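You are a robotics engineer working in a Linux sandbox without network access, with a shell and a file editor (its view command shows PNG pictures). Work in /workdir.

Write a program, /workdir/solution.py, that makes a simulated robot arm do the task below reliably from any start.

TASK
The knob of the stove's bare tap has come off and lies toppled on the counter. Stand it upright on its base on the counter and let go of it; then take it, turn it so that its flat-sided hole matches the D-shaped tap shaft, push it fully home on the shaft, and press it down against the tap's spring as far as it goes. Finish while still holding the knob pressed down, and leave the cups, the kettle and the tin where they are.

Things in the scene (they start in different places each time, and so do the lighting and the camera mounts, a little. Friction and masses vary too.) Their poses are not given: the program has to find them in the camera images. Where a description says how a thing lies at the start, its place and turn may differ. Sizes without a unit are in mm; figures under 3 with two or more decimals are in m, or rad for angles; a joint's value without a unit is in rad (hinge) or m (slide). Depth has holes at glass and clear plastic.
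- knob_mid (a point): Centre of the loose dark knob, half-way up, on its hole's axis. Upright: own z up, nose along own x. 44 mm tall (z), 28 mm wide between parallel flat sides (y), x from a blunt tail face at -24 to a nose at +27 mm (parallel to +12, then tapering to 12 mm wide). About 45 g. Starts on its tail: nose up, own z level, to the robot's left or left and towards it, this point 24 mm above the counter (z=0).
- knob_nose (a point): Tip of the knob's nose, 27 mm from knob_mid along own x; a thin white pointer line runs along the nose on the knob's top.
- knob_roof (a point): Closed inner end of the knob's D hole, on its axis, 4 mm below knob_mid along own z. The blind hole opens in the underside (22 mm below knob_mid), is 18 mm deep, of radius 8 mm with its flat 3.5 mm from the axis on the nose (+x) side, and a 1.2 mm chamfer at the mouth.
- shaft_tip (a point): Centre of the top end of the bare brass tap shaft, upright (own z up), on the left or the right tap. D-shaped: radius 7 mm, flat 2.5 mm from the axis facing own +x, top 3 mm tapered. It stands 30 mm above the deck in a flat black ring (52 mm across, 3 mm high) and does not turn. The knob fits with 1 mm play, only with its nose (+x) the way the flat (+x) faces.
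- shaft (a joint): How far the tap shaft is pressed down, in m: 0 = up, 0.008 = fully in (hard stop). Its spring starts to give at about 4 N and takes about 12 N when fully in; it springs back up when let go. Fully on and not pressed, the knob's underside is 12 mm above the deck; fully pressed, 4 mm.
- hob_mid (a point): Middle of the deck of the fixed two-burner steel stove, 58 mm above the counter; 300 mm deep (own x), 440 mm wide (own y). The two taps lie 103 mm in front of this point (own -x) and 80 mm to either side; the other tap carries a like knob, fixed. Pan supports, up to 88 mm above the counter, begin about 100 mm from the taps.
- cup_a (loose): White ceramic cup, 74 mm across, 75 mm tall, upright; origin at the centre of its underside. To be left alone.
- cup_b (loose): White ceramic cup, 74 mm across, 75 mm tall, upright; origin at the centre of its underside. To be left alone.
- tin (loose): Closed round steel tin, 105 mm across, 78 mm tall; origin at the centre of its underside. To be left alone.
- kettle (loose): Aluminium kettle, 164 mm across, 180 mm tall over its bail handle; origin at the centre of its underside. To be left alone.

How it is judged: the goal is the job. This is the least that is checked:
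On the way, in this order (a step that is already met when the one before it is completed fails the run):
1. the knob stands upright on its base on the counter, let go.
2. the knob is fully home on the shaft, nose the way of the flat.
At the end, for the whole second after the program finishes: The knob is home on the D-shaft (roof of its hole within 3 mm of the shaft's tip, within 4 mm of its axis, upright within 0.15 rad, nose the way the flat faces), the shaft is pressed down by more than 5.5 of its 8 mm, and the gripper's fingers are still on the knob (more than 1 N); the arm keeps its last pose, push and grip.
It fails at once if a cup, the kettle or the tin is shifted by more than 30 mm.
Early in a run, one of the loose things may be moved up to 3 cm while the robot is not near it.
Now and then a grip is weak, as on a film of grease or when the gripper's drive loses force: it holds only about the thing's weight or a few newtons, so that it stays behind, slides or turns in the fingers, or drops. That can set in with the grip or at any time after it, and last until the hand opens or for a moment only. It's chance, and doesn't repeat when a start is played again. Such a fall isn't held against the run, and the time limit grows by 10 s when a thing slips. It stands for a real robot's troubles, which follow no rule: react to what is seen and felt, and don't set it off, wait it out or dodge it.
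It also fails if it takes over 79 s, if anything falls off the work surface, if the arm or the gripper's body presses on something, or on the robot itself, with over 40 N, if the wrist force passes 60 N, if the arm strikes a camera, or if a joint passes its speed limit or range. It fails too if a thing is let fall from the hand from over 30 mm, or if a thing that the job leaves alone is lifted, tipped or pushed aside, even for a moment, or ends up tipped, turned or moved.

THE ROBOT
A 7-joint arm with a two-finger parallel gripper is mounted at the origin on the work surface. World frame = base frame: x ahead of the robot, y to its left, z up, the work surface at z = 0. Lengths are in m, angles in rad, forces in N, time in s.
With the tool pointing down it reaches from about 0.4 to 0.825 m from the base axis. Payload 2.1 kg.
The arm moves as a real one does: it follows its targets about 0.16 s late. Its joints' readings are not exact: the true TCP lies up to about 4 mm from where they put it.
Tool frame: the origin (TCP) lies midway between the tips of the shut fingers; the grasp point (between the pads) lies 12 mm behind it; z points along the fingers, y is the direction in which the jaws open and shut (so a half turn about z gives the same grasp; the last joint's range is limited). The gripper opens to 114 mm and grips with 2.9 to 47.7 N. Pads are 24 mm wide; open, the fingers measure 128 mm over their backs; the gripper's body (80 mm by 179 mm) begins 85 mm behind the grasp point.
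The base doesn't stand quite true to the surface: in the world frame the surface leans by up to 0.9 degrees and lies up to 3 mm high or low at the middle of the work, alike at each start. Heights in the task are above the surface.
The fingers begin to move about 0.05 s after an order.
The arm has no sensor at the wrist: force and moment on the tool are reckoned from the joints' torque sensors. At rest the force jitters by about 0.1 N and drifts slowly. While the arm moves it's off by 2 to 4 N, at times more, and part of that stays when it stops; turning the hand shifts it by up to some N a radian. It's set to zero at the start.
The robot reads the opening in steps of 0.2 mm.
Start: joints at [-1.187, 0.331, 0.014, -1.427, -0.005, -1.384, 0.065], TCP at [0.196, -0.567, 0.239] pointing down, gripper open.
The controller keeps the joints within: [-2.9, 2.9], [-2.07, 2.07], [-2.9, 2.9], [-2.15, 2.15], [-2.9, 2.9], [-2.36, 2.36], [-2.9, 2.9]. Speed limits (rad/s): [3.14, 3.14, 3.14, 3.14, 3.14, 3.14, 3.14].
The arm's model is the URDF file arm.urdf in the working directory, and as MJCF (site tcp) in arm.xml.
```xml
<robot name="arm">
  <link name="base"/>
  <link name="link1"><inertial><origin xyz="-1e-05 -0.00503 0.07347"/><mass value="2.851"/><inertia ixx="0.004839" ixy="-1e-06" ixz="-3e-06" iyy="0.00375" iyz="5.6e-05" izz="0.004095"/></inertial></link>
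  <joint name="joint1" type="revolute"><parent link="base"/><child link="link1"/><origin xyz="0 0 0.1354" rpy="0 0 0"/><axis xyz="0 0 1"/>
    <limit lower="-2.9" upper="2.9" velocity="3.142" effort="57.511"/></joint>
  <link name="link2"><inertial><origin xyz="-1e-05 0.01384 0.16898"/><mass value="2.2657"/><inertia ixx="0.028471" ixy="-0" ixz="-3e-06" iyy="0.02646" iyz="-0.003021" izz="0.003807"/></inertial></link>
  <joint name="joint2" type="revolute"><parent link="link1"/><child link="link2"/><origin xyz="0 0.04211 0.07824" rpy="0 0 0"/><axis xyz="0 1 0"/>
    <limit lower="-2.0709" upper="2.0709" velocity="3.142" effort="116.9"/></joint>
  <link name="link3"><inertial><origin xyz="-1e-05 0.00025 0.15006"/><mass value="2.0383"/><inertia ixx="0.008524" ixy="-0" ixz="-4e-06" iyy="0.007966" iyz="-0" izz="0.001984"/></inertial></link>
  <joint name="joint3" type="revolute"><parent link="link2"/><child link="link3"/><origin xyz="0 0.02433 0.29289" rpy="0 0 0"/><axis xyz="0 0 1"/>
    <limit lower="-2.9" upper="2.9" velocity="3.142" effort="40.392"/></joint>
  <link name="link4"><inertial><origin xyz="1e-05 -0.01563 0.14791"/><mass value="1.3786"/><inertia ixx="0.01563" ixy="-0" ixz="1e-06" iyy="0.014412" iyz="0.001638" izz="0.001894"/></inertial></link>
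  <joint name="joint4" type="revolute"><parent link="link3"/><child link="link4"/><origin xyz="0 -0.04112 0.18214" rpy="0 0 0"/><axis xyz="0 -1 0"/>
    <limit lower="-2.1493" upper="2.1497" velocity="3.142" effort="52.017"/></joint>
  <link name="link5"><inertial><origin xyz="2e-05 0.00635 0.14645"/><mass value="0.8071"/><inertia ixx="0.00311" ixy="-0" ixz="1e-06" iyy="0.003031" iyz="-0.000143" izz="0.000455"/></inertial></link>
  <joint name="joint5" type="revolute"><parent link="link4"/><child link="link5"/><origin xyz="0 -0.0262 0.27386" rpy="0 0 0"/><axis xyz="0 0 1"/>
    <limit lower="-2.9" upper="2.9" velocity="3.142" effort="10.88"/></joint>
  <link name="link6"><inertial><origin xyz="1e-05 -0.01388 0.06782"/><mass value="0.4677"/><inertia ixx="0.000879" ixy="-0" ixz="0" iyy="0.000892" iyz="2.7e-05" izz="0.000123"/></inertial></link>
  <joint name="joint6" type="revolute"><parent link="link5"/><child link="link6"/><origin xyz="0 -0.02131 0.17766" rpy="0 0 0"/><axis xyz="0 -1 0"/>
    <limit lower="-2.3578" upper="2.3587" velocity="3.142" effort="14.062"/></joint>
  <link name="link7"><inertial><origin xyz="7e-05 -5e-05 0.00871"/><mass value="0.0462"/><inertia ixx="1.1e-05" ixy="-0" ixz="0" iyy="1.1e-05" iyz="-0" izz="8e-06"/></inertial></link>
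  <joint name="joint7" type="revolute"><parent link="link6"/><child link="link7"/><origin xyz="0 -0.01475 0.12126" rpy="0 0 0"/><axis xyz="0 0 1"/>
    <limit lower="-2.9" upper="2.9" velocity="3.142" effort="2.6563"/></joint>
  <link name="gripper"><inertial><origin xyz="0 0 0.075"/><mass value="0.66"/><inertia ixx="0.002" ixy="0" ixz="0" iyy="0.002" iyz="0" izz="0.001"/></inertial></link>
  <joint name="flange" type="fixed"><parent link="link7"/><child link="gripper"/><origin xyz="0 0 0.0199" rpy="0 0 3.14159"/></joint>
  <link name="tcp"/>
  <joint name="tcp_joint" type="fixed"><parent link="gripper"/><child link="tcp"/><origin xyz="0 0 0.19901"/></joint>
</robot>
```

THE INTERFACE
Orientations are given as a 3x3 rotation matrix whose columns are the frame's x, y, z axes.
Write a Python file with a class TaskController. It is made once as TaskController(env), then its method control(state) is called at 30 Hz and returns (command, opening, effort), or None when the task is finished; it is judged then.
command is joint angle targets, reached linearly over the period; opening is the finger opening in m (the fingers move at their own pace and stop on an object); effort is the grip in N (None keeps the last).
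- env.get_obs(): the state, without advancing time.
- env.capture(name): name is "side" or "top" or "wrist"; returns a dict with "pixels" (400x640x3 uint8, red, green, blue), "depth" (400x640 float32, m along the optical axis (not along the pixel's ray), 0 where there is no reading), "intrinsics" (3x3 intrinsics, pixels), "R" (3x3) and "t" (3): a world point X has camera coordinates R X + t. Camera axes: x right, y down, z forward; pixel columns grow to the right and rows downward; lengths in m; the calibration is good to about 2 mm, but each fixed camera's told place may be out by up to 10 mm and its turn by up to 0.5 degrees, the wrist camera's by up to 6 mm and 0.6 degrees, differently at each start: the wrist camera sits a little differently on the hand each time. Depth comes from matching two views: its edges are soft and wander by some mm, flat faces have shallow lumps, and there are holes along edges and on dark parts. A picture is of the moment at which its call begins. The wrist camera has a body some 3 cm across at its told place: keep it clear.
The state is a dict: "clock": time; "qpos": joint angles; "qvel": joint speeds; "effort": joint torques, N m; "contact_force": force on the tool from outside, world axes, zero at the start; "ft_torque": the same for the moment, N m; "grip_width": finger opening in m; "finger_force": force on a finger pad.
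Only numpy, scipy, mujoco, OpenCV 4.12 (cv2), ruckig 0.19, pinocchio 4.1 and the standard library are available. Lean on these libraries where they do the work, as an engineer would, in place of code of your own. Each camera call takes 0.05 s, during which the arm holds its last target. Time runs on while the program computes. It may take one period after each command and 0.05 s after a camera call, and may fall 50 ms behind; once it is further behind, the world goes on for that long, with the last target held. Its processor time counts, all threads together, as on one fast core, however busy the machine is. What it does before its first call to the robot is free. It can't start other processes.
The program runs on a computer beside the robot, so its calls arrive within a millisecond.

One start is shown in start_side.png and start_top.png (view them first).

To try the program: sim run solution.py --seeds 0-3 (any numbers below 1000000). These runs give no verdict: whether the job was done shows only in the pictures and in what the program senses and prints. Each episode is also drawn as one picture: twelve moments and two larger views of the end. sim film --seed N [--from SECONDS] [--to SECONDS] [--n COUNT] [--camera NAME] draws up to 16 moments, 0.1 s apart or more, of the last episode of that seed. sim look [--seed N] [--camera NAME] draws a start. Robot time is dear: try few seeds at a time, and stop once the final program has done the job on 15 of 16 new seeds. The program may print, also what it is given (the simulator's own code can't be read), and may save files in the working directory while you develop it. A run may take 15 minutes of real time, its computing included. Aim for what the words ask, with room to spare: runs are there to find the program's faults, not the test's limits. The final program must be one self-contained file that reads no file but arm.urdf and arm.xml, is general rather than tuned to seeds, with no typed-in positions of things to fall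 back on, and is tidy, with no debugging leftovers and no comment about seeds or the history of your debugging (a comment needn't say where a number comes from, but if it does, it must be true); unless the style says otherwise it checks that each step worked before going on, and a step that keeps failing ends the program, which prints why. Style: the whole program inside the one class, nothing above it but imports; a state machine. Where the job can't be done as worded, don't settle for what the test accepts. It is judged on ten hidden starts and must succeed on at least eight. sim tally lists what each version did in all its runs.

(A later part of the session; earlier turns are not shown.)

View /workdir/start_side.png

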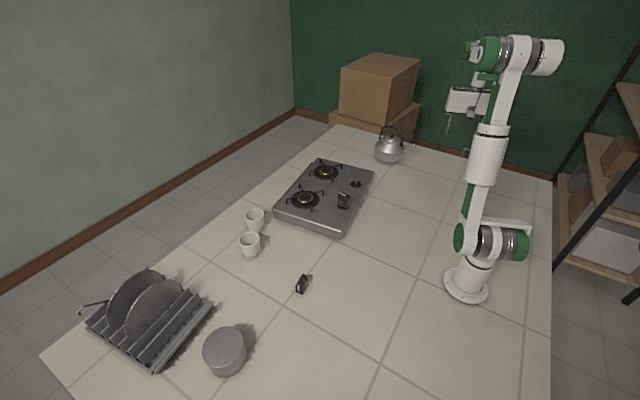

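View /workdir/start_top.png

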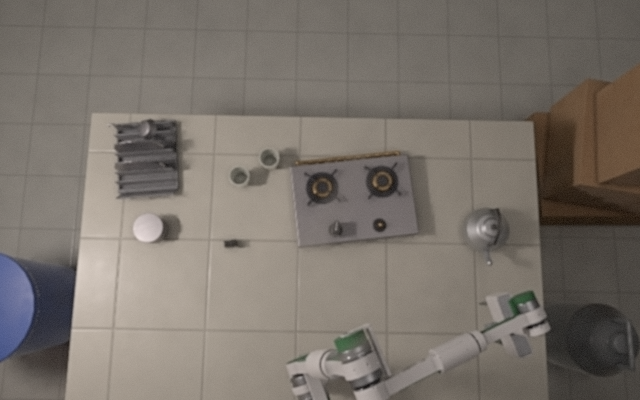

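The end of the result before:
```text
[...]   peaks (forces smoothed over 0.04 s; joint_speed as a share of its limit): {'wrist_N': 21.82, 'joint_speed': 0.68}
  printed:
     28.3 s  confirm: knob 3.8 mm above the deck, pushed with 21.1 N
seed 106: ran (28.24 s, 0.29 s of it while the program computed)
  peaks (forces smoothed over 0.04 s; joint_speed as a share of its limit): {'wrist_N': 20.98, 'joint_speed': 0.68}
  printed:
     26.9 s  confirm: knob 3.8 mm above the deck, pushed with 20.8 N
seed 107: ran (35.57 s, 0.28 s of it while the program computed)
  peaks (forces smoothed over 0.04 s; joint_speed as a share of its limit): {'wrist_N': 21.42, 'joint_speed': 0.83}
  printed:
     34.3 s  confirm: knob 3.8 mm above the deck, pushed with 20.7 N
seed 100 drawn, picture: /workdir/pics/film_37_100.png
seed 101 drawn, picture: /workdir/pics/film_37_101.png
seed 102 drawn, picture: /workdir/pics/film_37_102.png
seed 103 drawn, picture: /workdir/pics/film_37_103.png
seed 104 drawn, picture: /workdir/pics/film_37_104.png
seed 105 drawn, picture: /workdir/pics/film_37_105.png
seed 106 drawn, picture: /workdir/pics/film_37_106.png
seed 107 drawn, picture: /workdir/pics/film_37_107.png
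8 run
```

```bash
cd /workdir; python dev/mk.py; sim run dev/dbg.py --seeds 100; python - <<'E'
import pickle,glob,numpy as np,cv2,os
np.set_printoptions(precision=2,suppress=True,linewidth=200)
L,V=pickle.load(open(max(glob.glob('data/r_*'),key=os.path.getmtime),'rb'))
qv=np.array([l['st']['qvel'] for l in L]); i=np.abs(qv).max(1).argmax()
for k in range(i-20,i+10,2): print(round(L[k]['st']['clock'],2),L[k]['state'],L[k]['pose'],(L[k]['q']-L[k-1]['q'])*30,qv[k])
ims=[cv2.resize(cv2.imread(f'pics/film_37_{n}.png')[675:],(900,338)) for n in range(100,108)]
cv2.imwrite('pics/a.png',np.vstack([np.hstack(ims[i:i+2]) for i in range(0,8,2)]))
E
```

View /workdir/pics/a.png

View /workdir/pics/film_37_102.png

```text
seed 100: ran (38.06 s, 0.38 s of it while the program computed)
  peaks (forces smoothed over 0.04 s; joint_speed as a share of its limit): {'wrist_N': 18.07, 'joint_speed': 0.81}
  printed:
     22.5 s  take: the knob is not firmly held
     36.8 s  confirm: knob 3.7 mm above the deck, pushed with 19.1 N
    r_19556_2625 survey@0.0 calibrate@0.0 inspect@4.5 turn_over@5.9 [held d=[-1.  -0.1 -0.9] a=0.005] set_down@11.4 [held d=[-0.6  0.1 -0.1] a=0.002] inspect@13.6 take@19.3 [held d=[-0.2  0.  -0.1] a=0.001] set_down@22.5 [held d=[-0.  0.  0.] a=0.001] inspect@24.7 take@25.4 [held d=[-0.1  0.3 -0. ] a=0.001] align@28.5 [shaft d=[-0.3  0.7 -0.1] yaw=-0.447/-0.448] [held d=[-0.  -0.3 -0.1] a=0.004] insert@32.5 press@34.0 confirm@36.5 [held d=[ 0.2  0.2 -0.1] a=0.009] done@36.8
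seed 100 drawn, picture: /workdir/pics/film_38_100.png
1 run
15.8 inspect [ 0.52  0.29  0.09  1.28 -0.56  0.01] [ 0.29 -0.27  0.   -0.26 -0.41  0.63  1.35] [ 0.22 -0.31 -0.   -0.31 -0.18  0.64  1.02]
15.87 inspect [ 0.52  0.29  0.09  1.21 -0.54  0.01] [ 0.32 -0.25  0.   -0.23 -0.54  0.61  1.52] [ 0.25 -0.3  -0.   -0.29 -0.26  0.64  1.14]
15.93 inspect [ 0.52  0.29  0.09  1.15 -0.53  0.01] [ 0.35 -0.23  0.   -0.2  -0.68  0.57  1.69] [ 0.28 -0.28 -0.   -0.27 -0.36  0.62  1.28]
16.0 inspect [ 0.52  0.29  0.09  1.08 -0.51  0.01] [ 0.37 -0.2   0.   -0.17 -0.83  0.51  1.87] [ 0.31 -0.26  0.   -0.24 -0.48  0.48  1.41]
16.07 inspect [ 0.52  0.29  0.09  1.02 -0.49  0.01] [ 0.39 -0.16  0.   -0.14 -0.98  0.43  2.05] [ 0.34 -0.23  0.   -0.21 -0.59  0.57  1.58]
16.13 inspect [ 0.52  0.29  0.09  0.95 -0.48  0.01] [ 0.39 -0.13  0.   -0.1  -1.12  0.34  2.2 ] [ 0.37 -0.21 -0.   -0.18 -0.76  0.52  1.77]
16.2 inspect [ 0.52  0.29  0.09  0.88 -0.46  0.01] [ 0.38 -0.09  0.   -0.07 -1.22  0.23  2.3 ] [ 0.39 -0.18 -0.   -0.15 -0.9   0.45  1.94]
16.27 inspect [ 0.53  0.28  0.09  0.81 -0.44  0.01] [ 0.37 -0.05  0.   -0.03 -1.26  0.11  2.35] [ 0.38 -0.14  0.   -0.12 -1.04  0.38  2.09]
16.33 inspect [ 0.53  0.28  0.1   0.74 -0.42  0.01] [ 0.34 -0.02  0.    0.02 -1.24 -0.01  2.33] [ 0.38 -0.11  0.   -0.08 -1.13  0.27  2.22]
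16.4 inspect [ 0.53  0.28  0.1   0.67 -0.41  0.01] [ 0.31  0.02  0.    0.06 -1.16 -0.13  2.24] [ 0.37 -0.07  0.   -0.05 -1.11  0.16  2.29]
16.47 inspect [ 0.53  0.28  0.1   0.6  -0.39  0.01] [ 0.28  0.05  0.    0.11 -1.03 -0.23  2.1 ] [ 0.35 -0.04  0.01 -0.01 -1.18  0.05  2.45]
16.53 inspect [ 0.53  0.28  0.1   0.53 -0.37  0.01] [ 0.25  0.08  0.    0.15 -0.88 -0.32  1.94] [ 0.32 -0.    0.   -0.   -1.16 -0.03  2.13]
16.6 inspect [ 0.53  0.28  0.1   0.46 -0.35  0.01] [ 0.21  0.1   0.    0.19 -0.72 -0.39  1.76] [ 0.3  -0.    0.    0.04 -1.05 -0.18  2.2 ]
16.67 inspect [ 0.53  0.28  0.1   0.4  -0.33  0.01] [ 0.18  0.12  0.    0.22 -0.57 -0.44  1.6 ] [ 0.26  0.04  0.    0.13 -0.93 -0.26  2.06]
16.73 inspect [ 0.53  0.28  0.1   0.33 -0.32  0.01] [ 0.15  0.14  0.    0.25 -0.43 -0.47  1.44] [ 0.23  0.08  0.    0.17 -0.8  -0.34  1.8 ]
```

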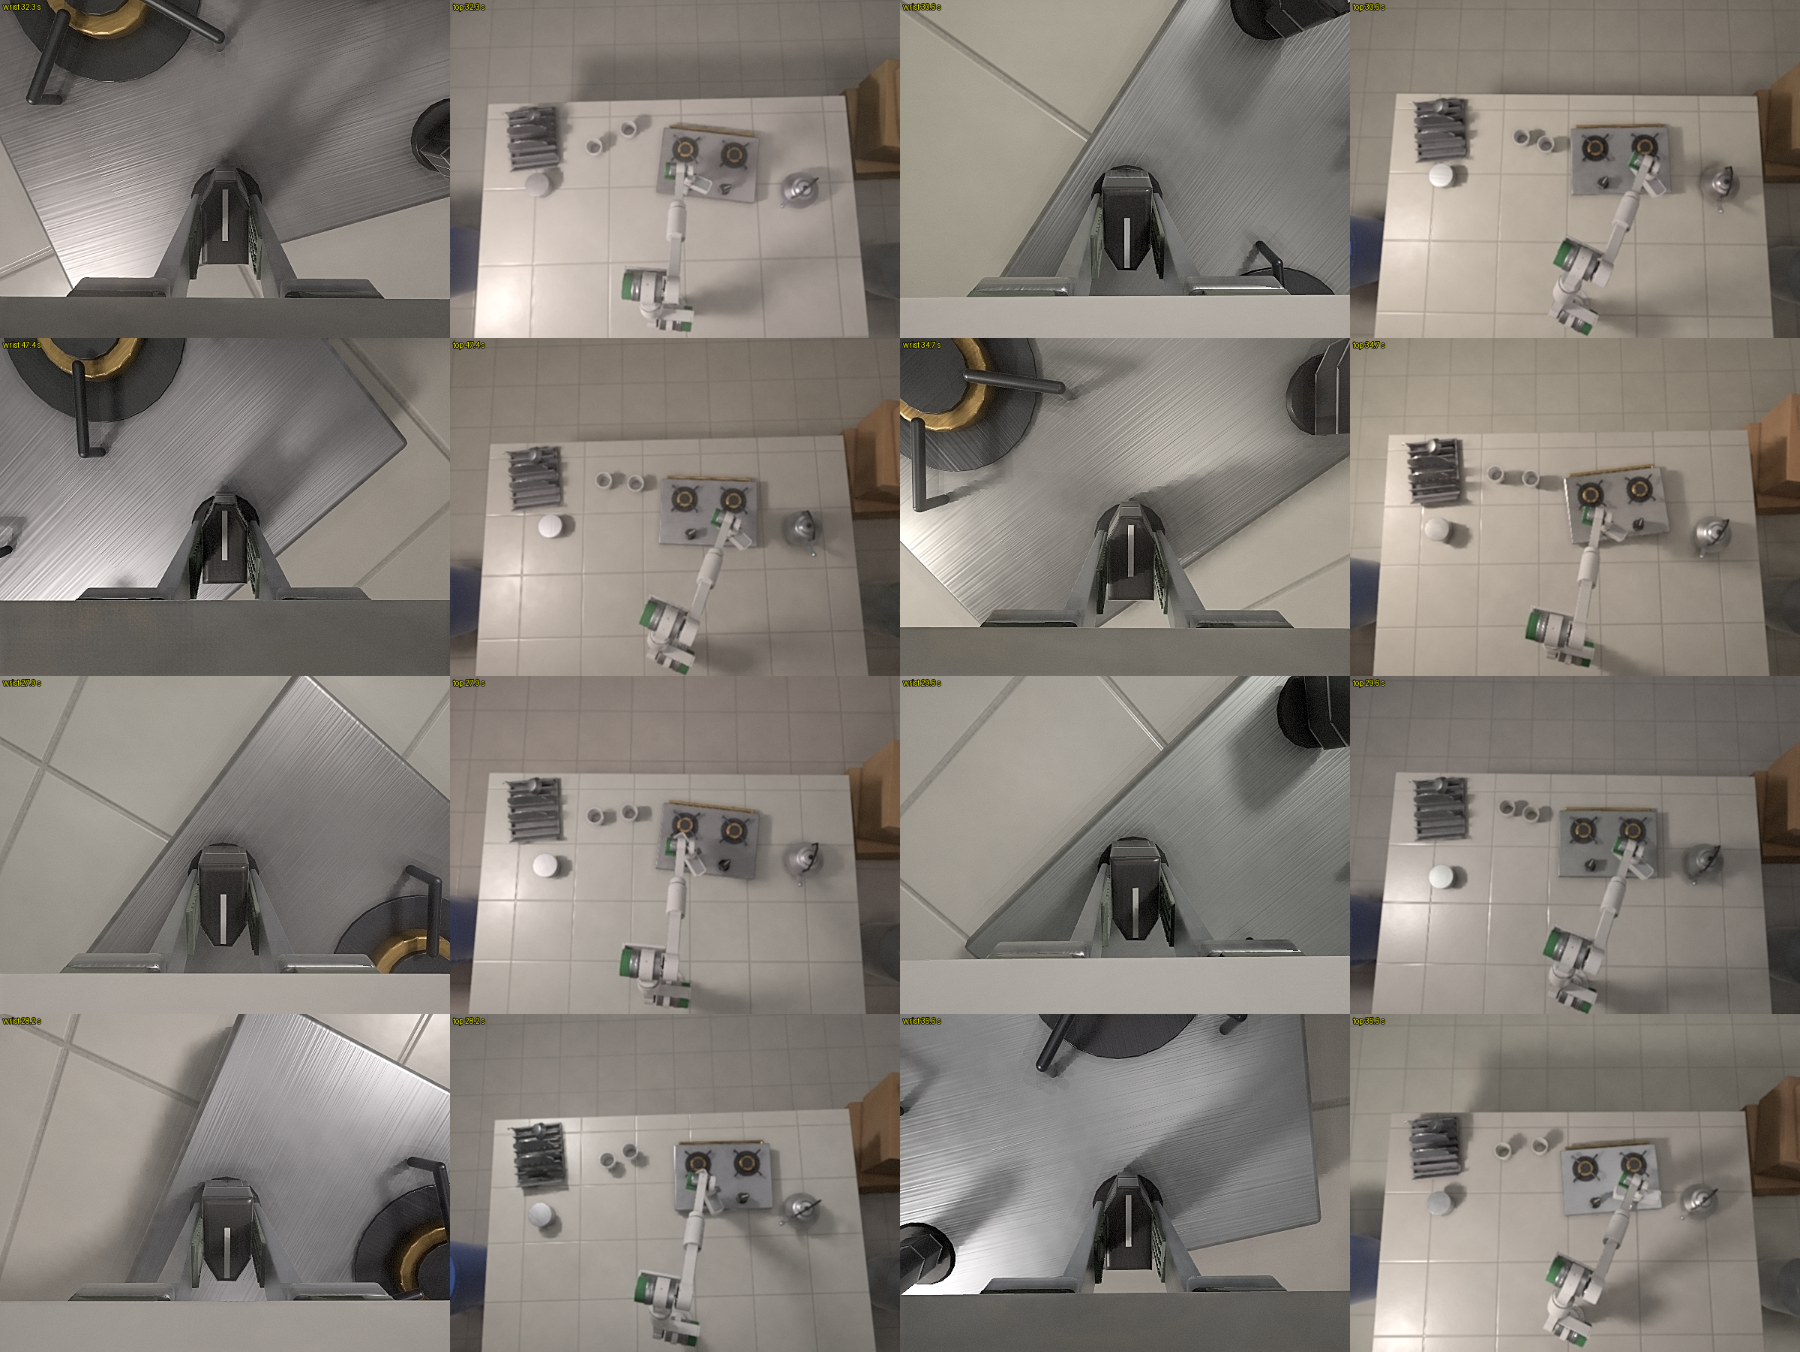

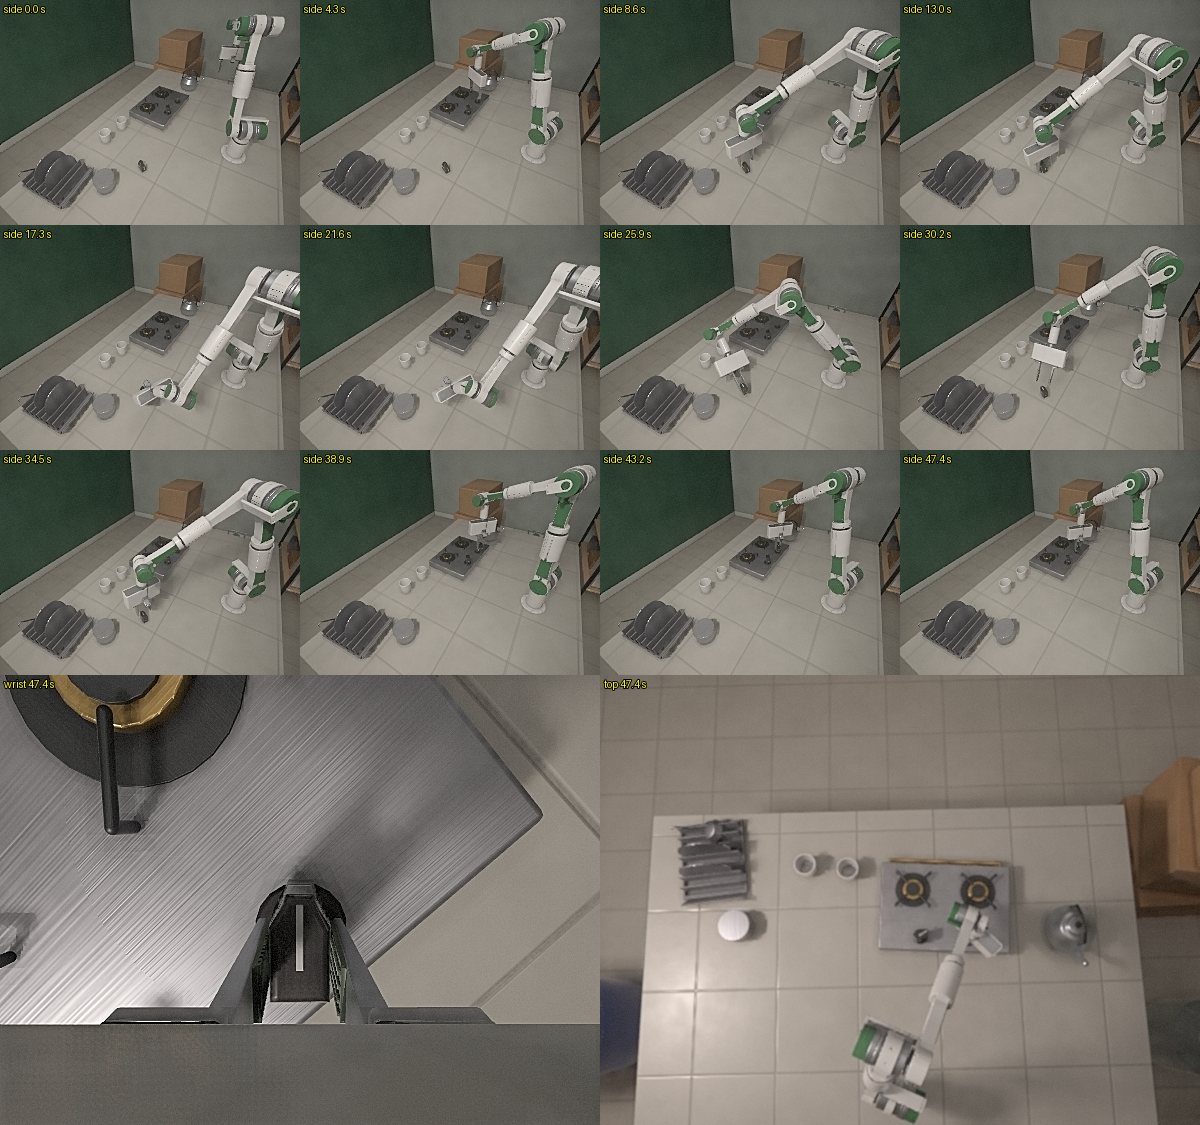

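```bash
cd /workdir; sim run solution.py --seeds 108-115 | tee /tmp/o.txt; python - <<'E'
import cv2,numpy as np,re
fs=re.findall(r'picture: (\S+)',open('/tmp/o.txt').read())
ims=[]
for f in fs:
    im=cv2.imread(f); ims.append(np.hstack([im[:225,:300],im[450:675,900:1200],cv2.resize(im[675:],(600,225))]))
cv2.imwrite('pics/a.png',np.vstack(ims))
E
sim tally solution.py
```

View /workdir/pics/a.png

```text
seed 108: ran (36.8 s, 0.28 s of it while the program computed)
  peaks (forces smoothed over 0.04 s; joint_speed as a share of its limit): {'wrist_N': 20.85, 'joint_speed': 0.86}
  printed:
     35.5 s  confirm: knob 3.8 mm above the deck, pushed with 19.8 N
seed 109: ran (29.12 s, 0.23 s of it while the program computed)
  peaks (forces smoothed over 0.04 s; joint_speed as a share of its limit): {'wrist_N': 19.8, 'joint_speed': 0.68}
  printed:
     27.8 s  confirm: knob 3.7 mm above the deck, pushed with 20.3 N
seed 110: ran (33.69 s, 0.36 s of it while the program computed)
  peaks (forces smoothed over 0.04 s; joint_speed as a share of its limit): {'wrist_N': 21.67, 'joint_speed': 0.68}
  printed:
      9.2 s  turn_over: the knob is not firmly held
     32.4 s  confirm: knob 3.6 mm above the deck, pushed with 21.5 N
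seed 111: ran (33.42 s, 0.31 s of it while the program computed)
  peaks (forces smoothed over 0.04 s; joint_speed as a share of its limit): {'wrist_N': 19.53, 'joint_speed': 0.83}
  printed:
     32.1 s  confirm: knob 3.7 mm above the deck, pushed with 20.0 N
seed 112: ran (28.26 s, 0.31 s of it while the program computed)
  peaks (forces smoothed over 0.04 s; joint_speed as a share of its limit): {'wrist_N': 21.55, 'joint_speed': 0.68}
  printed:
     27.0 s  confirm: knob 3.6 mm above the deck, pushed with 21.2 N
seed 113: ran (30.8 s, 0.25 s of it while the program computed)
  peaks (forces smoothed over 0.04 s; joint_speed as a share of its limit): {'wrist_N': 21.55, 'joint_speed': 0.68}
  printed:
     29.5 s  confirm: knob 3.7 mm above the deck, pushed with 20.6 N
seed 114: ran (36.01 s, 0.34 s of it while the program computed)
  peaks (forces smoothed over 0.04 s; joint_speed as a share of its limit): {'wrist_N': 21.29, 'joint_speed': 0.68}
  printed:
     34.7 s  confirm: knob 3.7 mm above the deck, pushed with 21.4 N
seed 115: ran (29.78 s, 0.2 s of it while the program computed)
  peaks (forces smoothed over 0.04 s; joint_speed as a share of its limit): {'wrist_N': 21.03, 'joint_speed': 0.68}
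  printed:
     28.5 s  confirm: knob 3.7 mm above the deck, pushed with 20.5 N
seed 108 drawn, picture: /workdir/pics/film_46_108.png
seed 109 drawn, picture: /workdir/pics/film_46_109.png
seed 110 drawn, picture: /workdir/pics/film_46_110.png
seed 111 drawn, picture: /workdir/pics/film_46_111.png
seed 112 drawn, picture: /workdir/pics/film_46_112.png
seed 113 drawn, picture: /workdir/pics/film_46_113.png
seed 114 drawn, picture: /workdir/pics/film_46_114.png
seed 115 drawn, picture: /workdir/pics/film_46_115.png
8 run
versions 1-7: 19 runs
version 8, dev/f_9.py: 1 runs, on seeds 9; peak wrist force 22 N, highest fall 2 mm, largest shift of a thing to be left alone 0 mm
version 9, dev/f_10.py: 1 runs, on seeds 10; peak wrist force 2 N, highest fall 61 mm, largest shift of a thing to be left alone 0 mm
version 10, dev/f_7.py: 1 runs, on seeds 7; peak wrist force 21 N, highest fall 13 mm, largest shift of a thing to be left alone 0 mm
version 11, dev/f_8.py: 1 runs, on seeds 8; peak wrist force 21 N, highest fall 88 mm, largest shift of a thing to be left alone 0 mm
version 12, dev/f_10.py: 1 runs, on seeds 10; peak wrist force 19 N, highest fall 71 mm, largest shift of a thing to be left alone 0 mm
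version 13, dev/f_11.py: 1 runs, on seeds 11; peak wrist force 19 N, highest fall 12 mm, largest shift of a thing to be left alone 0 mm
version 14, dev/f_11.py: 1 runs, on seeds 11; peak wrist force 22 N, highest fall 13 mm, largest shift of a thing to be left alone 0 mm
version 15, dev/f_12.py: 1 runs, on seeds 12; peak wrist force 21 N, highest fall 111 mm, largest shift of a thing to be left alone 0 mm
version 16, dev/f_13.py: 1 runs, on seeds 13; peak wrist force 20 N, highest fall 11 mm, largest shift of a thing to be left alone 0 mm
version 17, dev/f_14.py: 1 runs, on seeds 14; peak wrist force 21 N, highest fall 3 mm, largest shift of a thing to be left alone 0 mm
version 18, solution.py as it stands: 16 runs, on seeds 100-115; peak wrist force 22 N, highest fall 0 mm, largest shift of a thing to be left alone 0 mm
version 19, dev/dbg.py: 1 runs, on seeds 100; peak wrist force 18 N, highest fall 0 mm, largest shift of a thing to be left alone 0 mm
```

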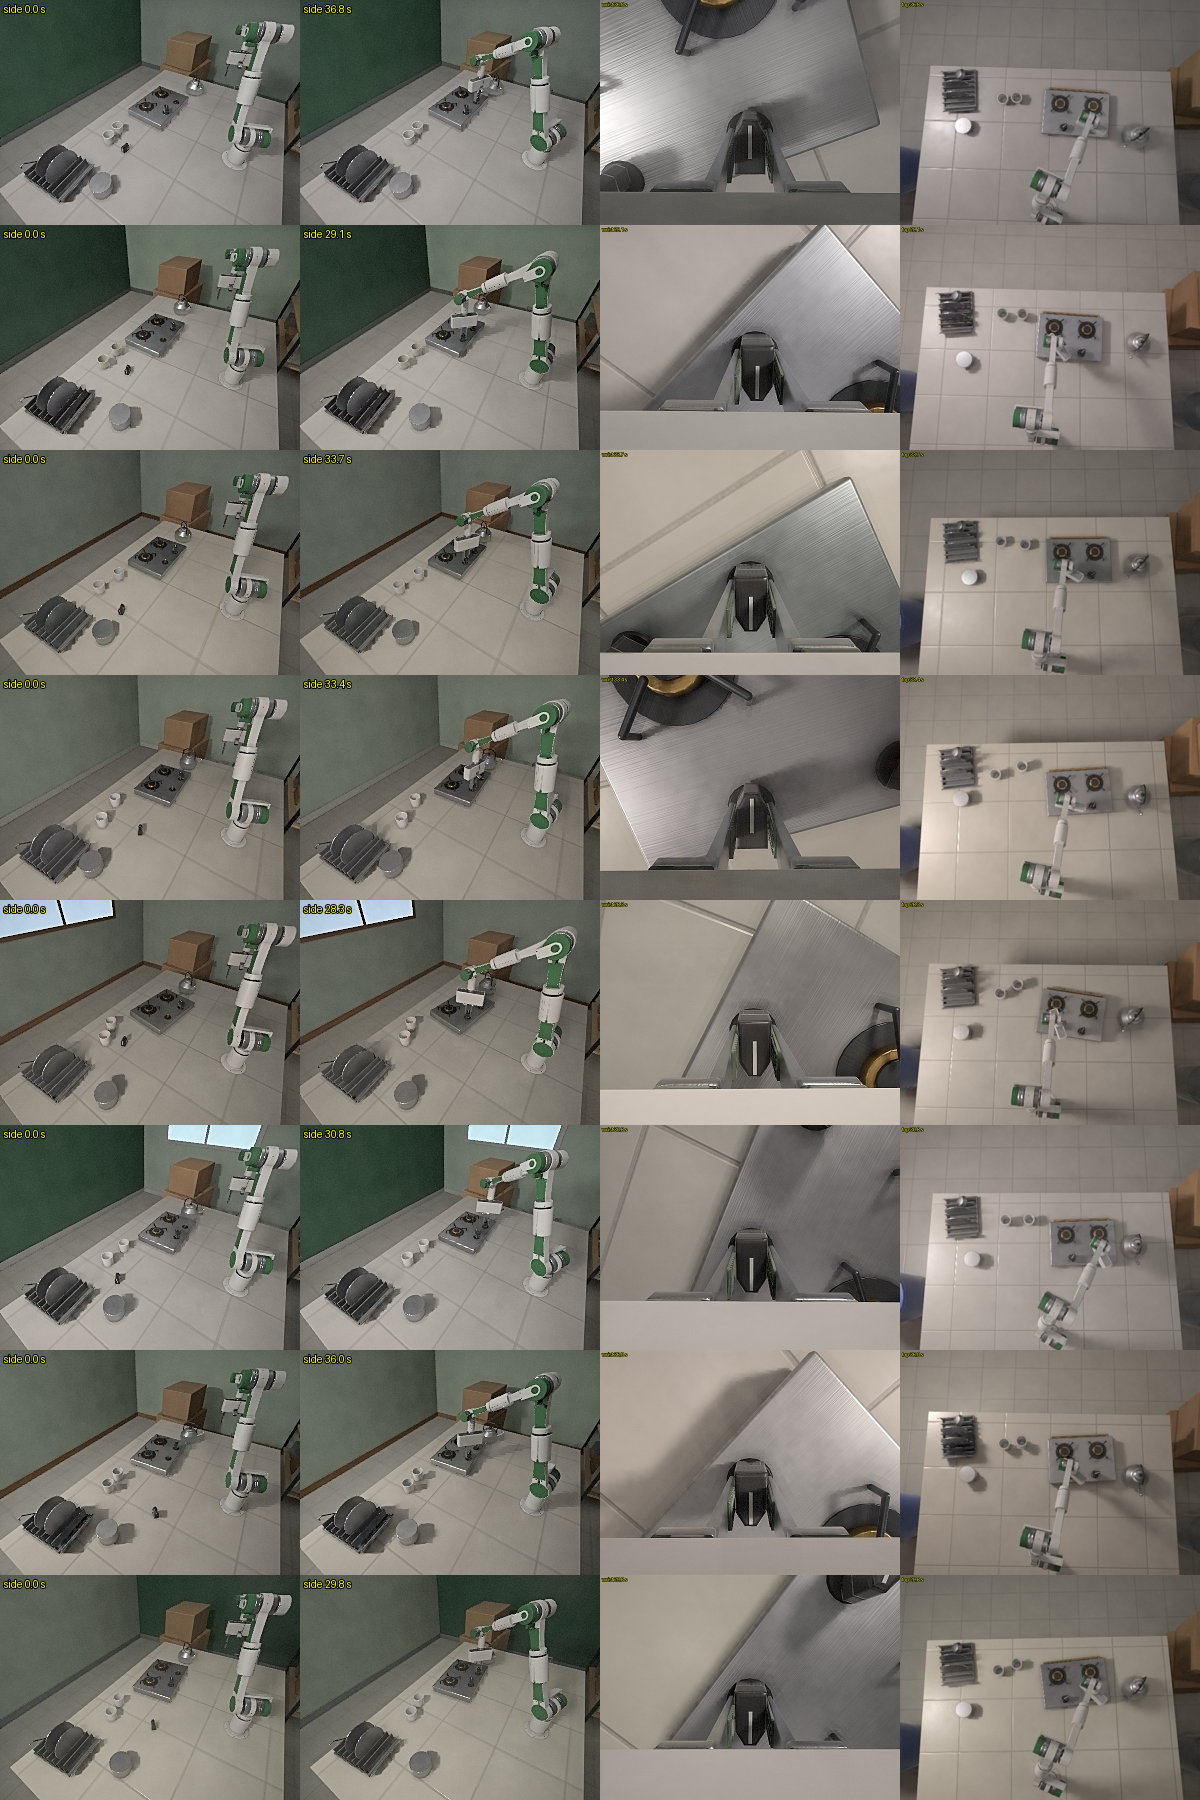

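```bash
cd /workdir; rm -rf data dev/f_*.py dev/dbg.py __pycache__ dev/__pycache__; grep -n -i -E "seed|debug|pickle|open\(" solution.py; wc -l solution.py; sim tally solution.py | grep "as it stands"
```

```text
739:    def solve(self, pose, seed=None):
742:        q = np.array([azimuth, 0.5, self.q[2], -1.4, 0, -1.3, azimuth - pose[3]]) if seed is None else seed.copy()
1131 solution.py
version 18, solution.py as it stands: 16 runs, on seeds 100-115; peak wrist force 22 N, highest fall 0 mm, largest shift of a thing to be left alone 0 mm
```

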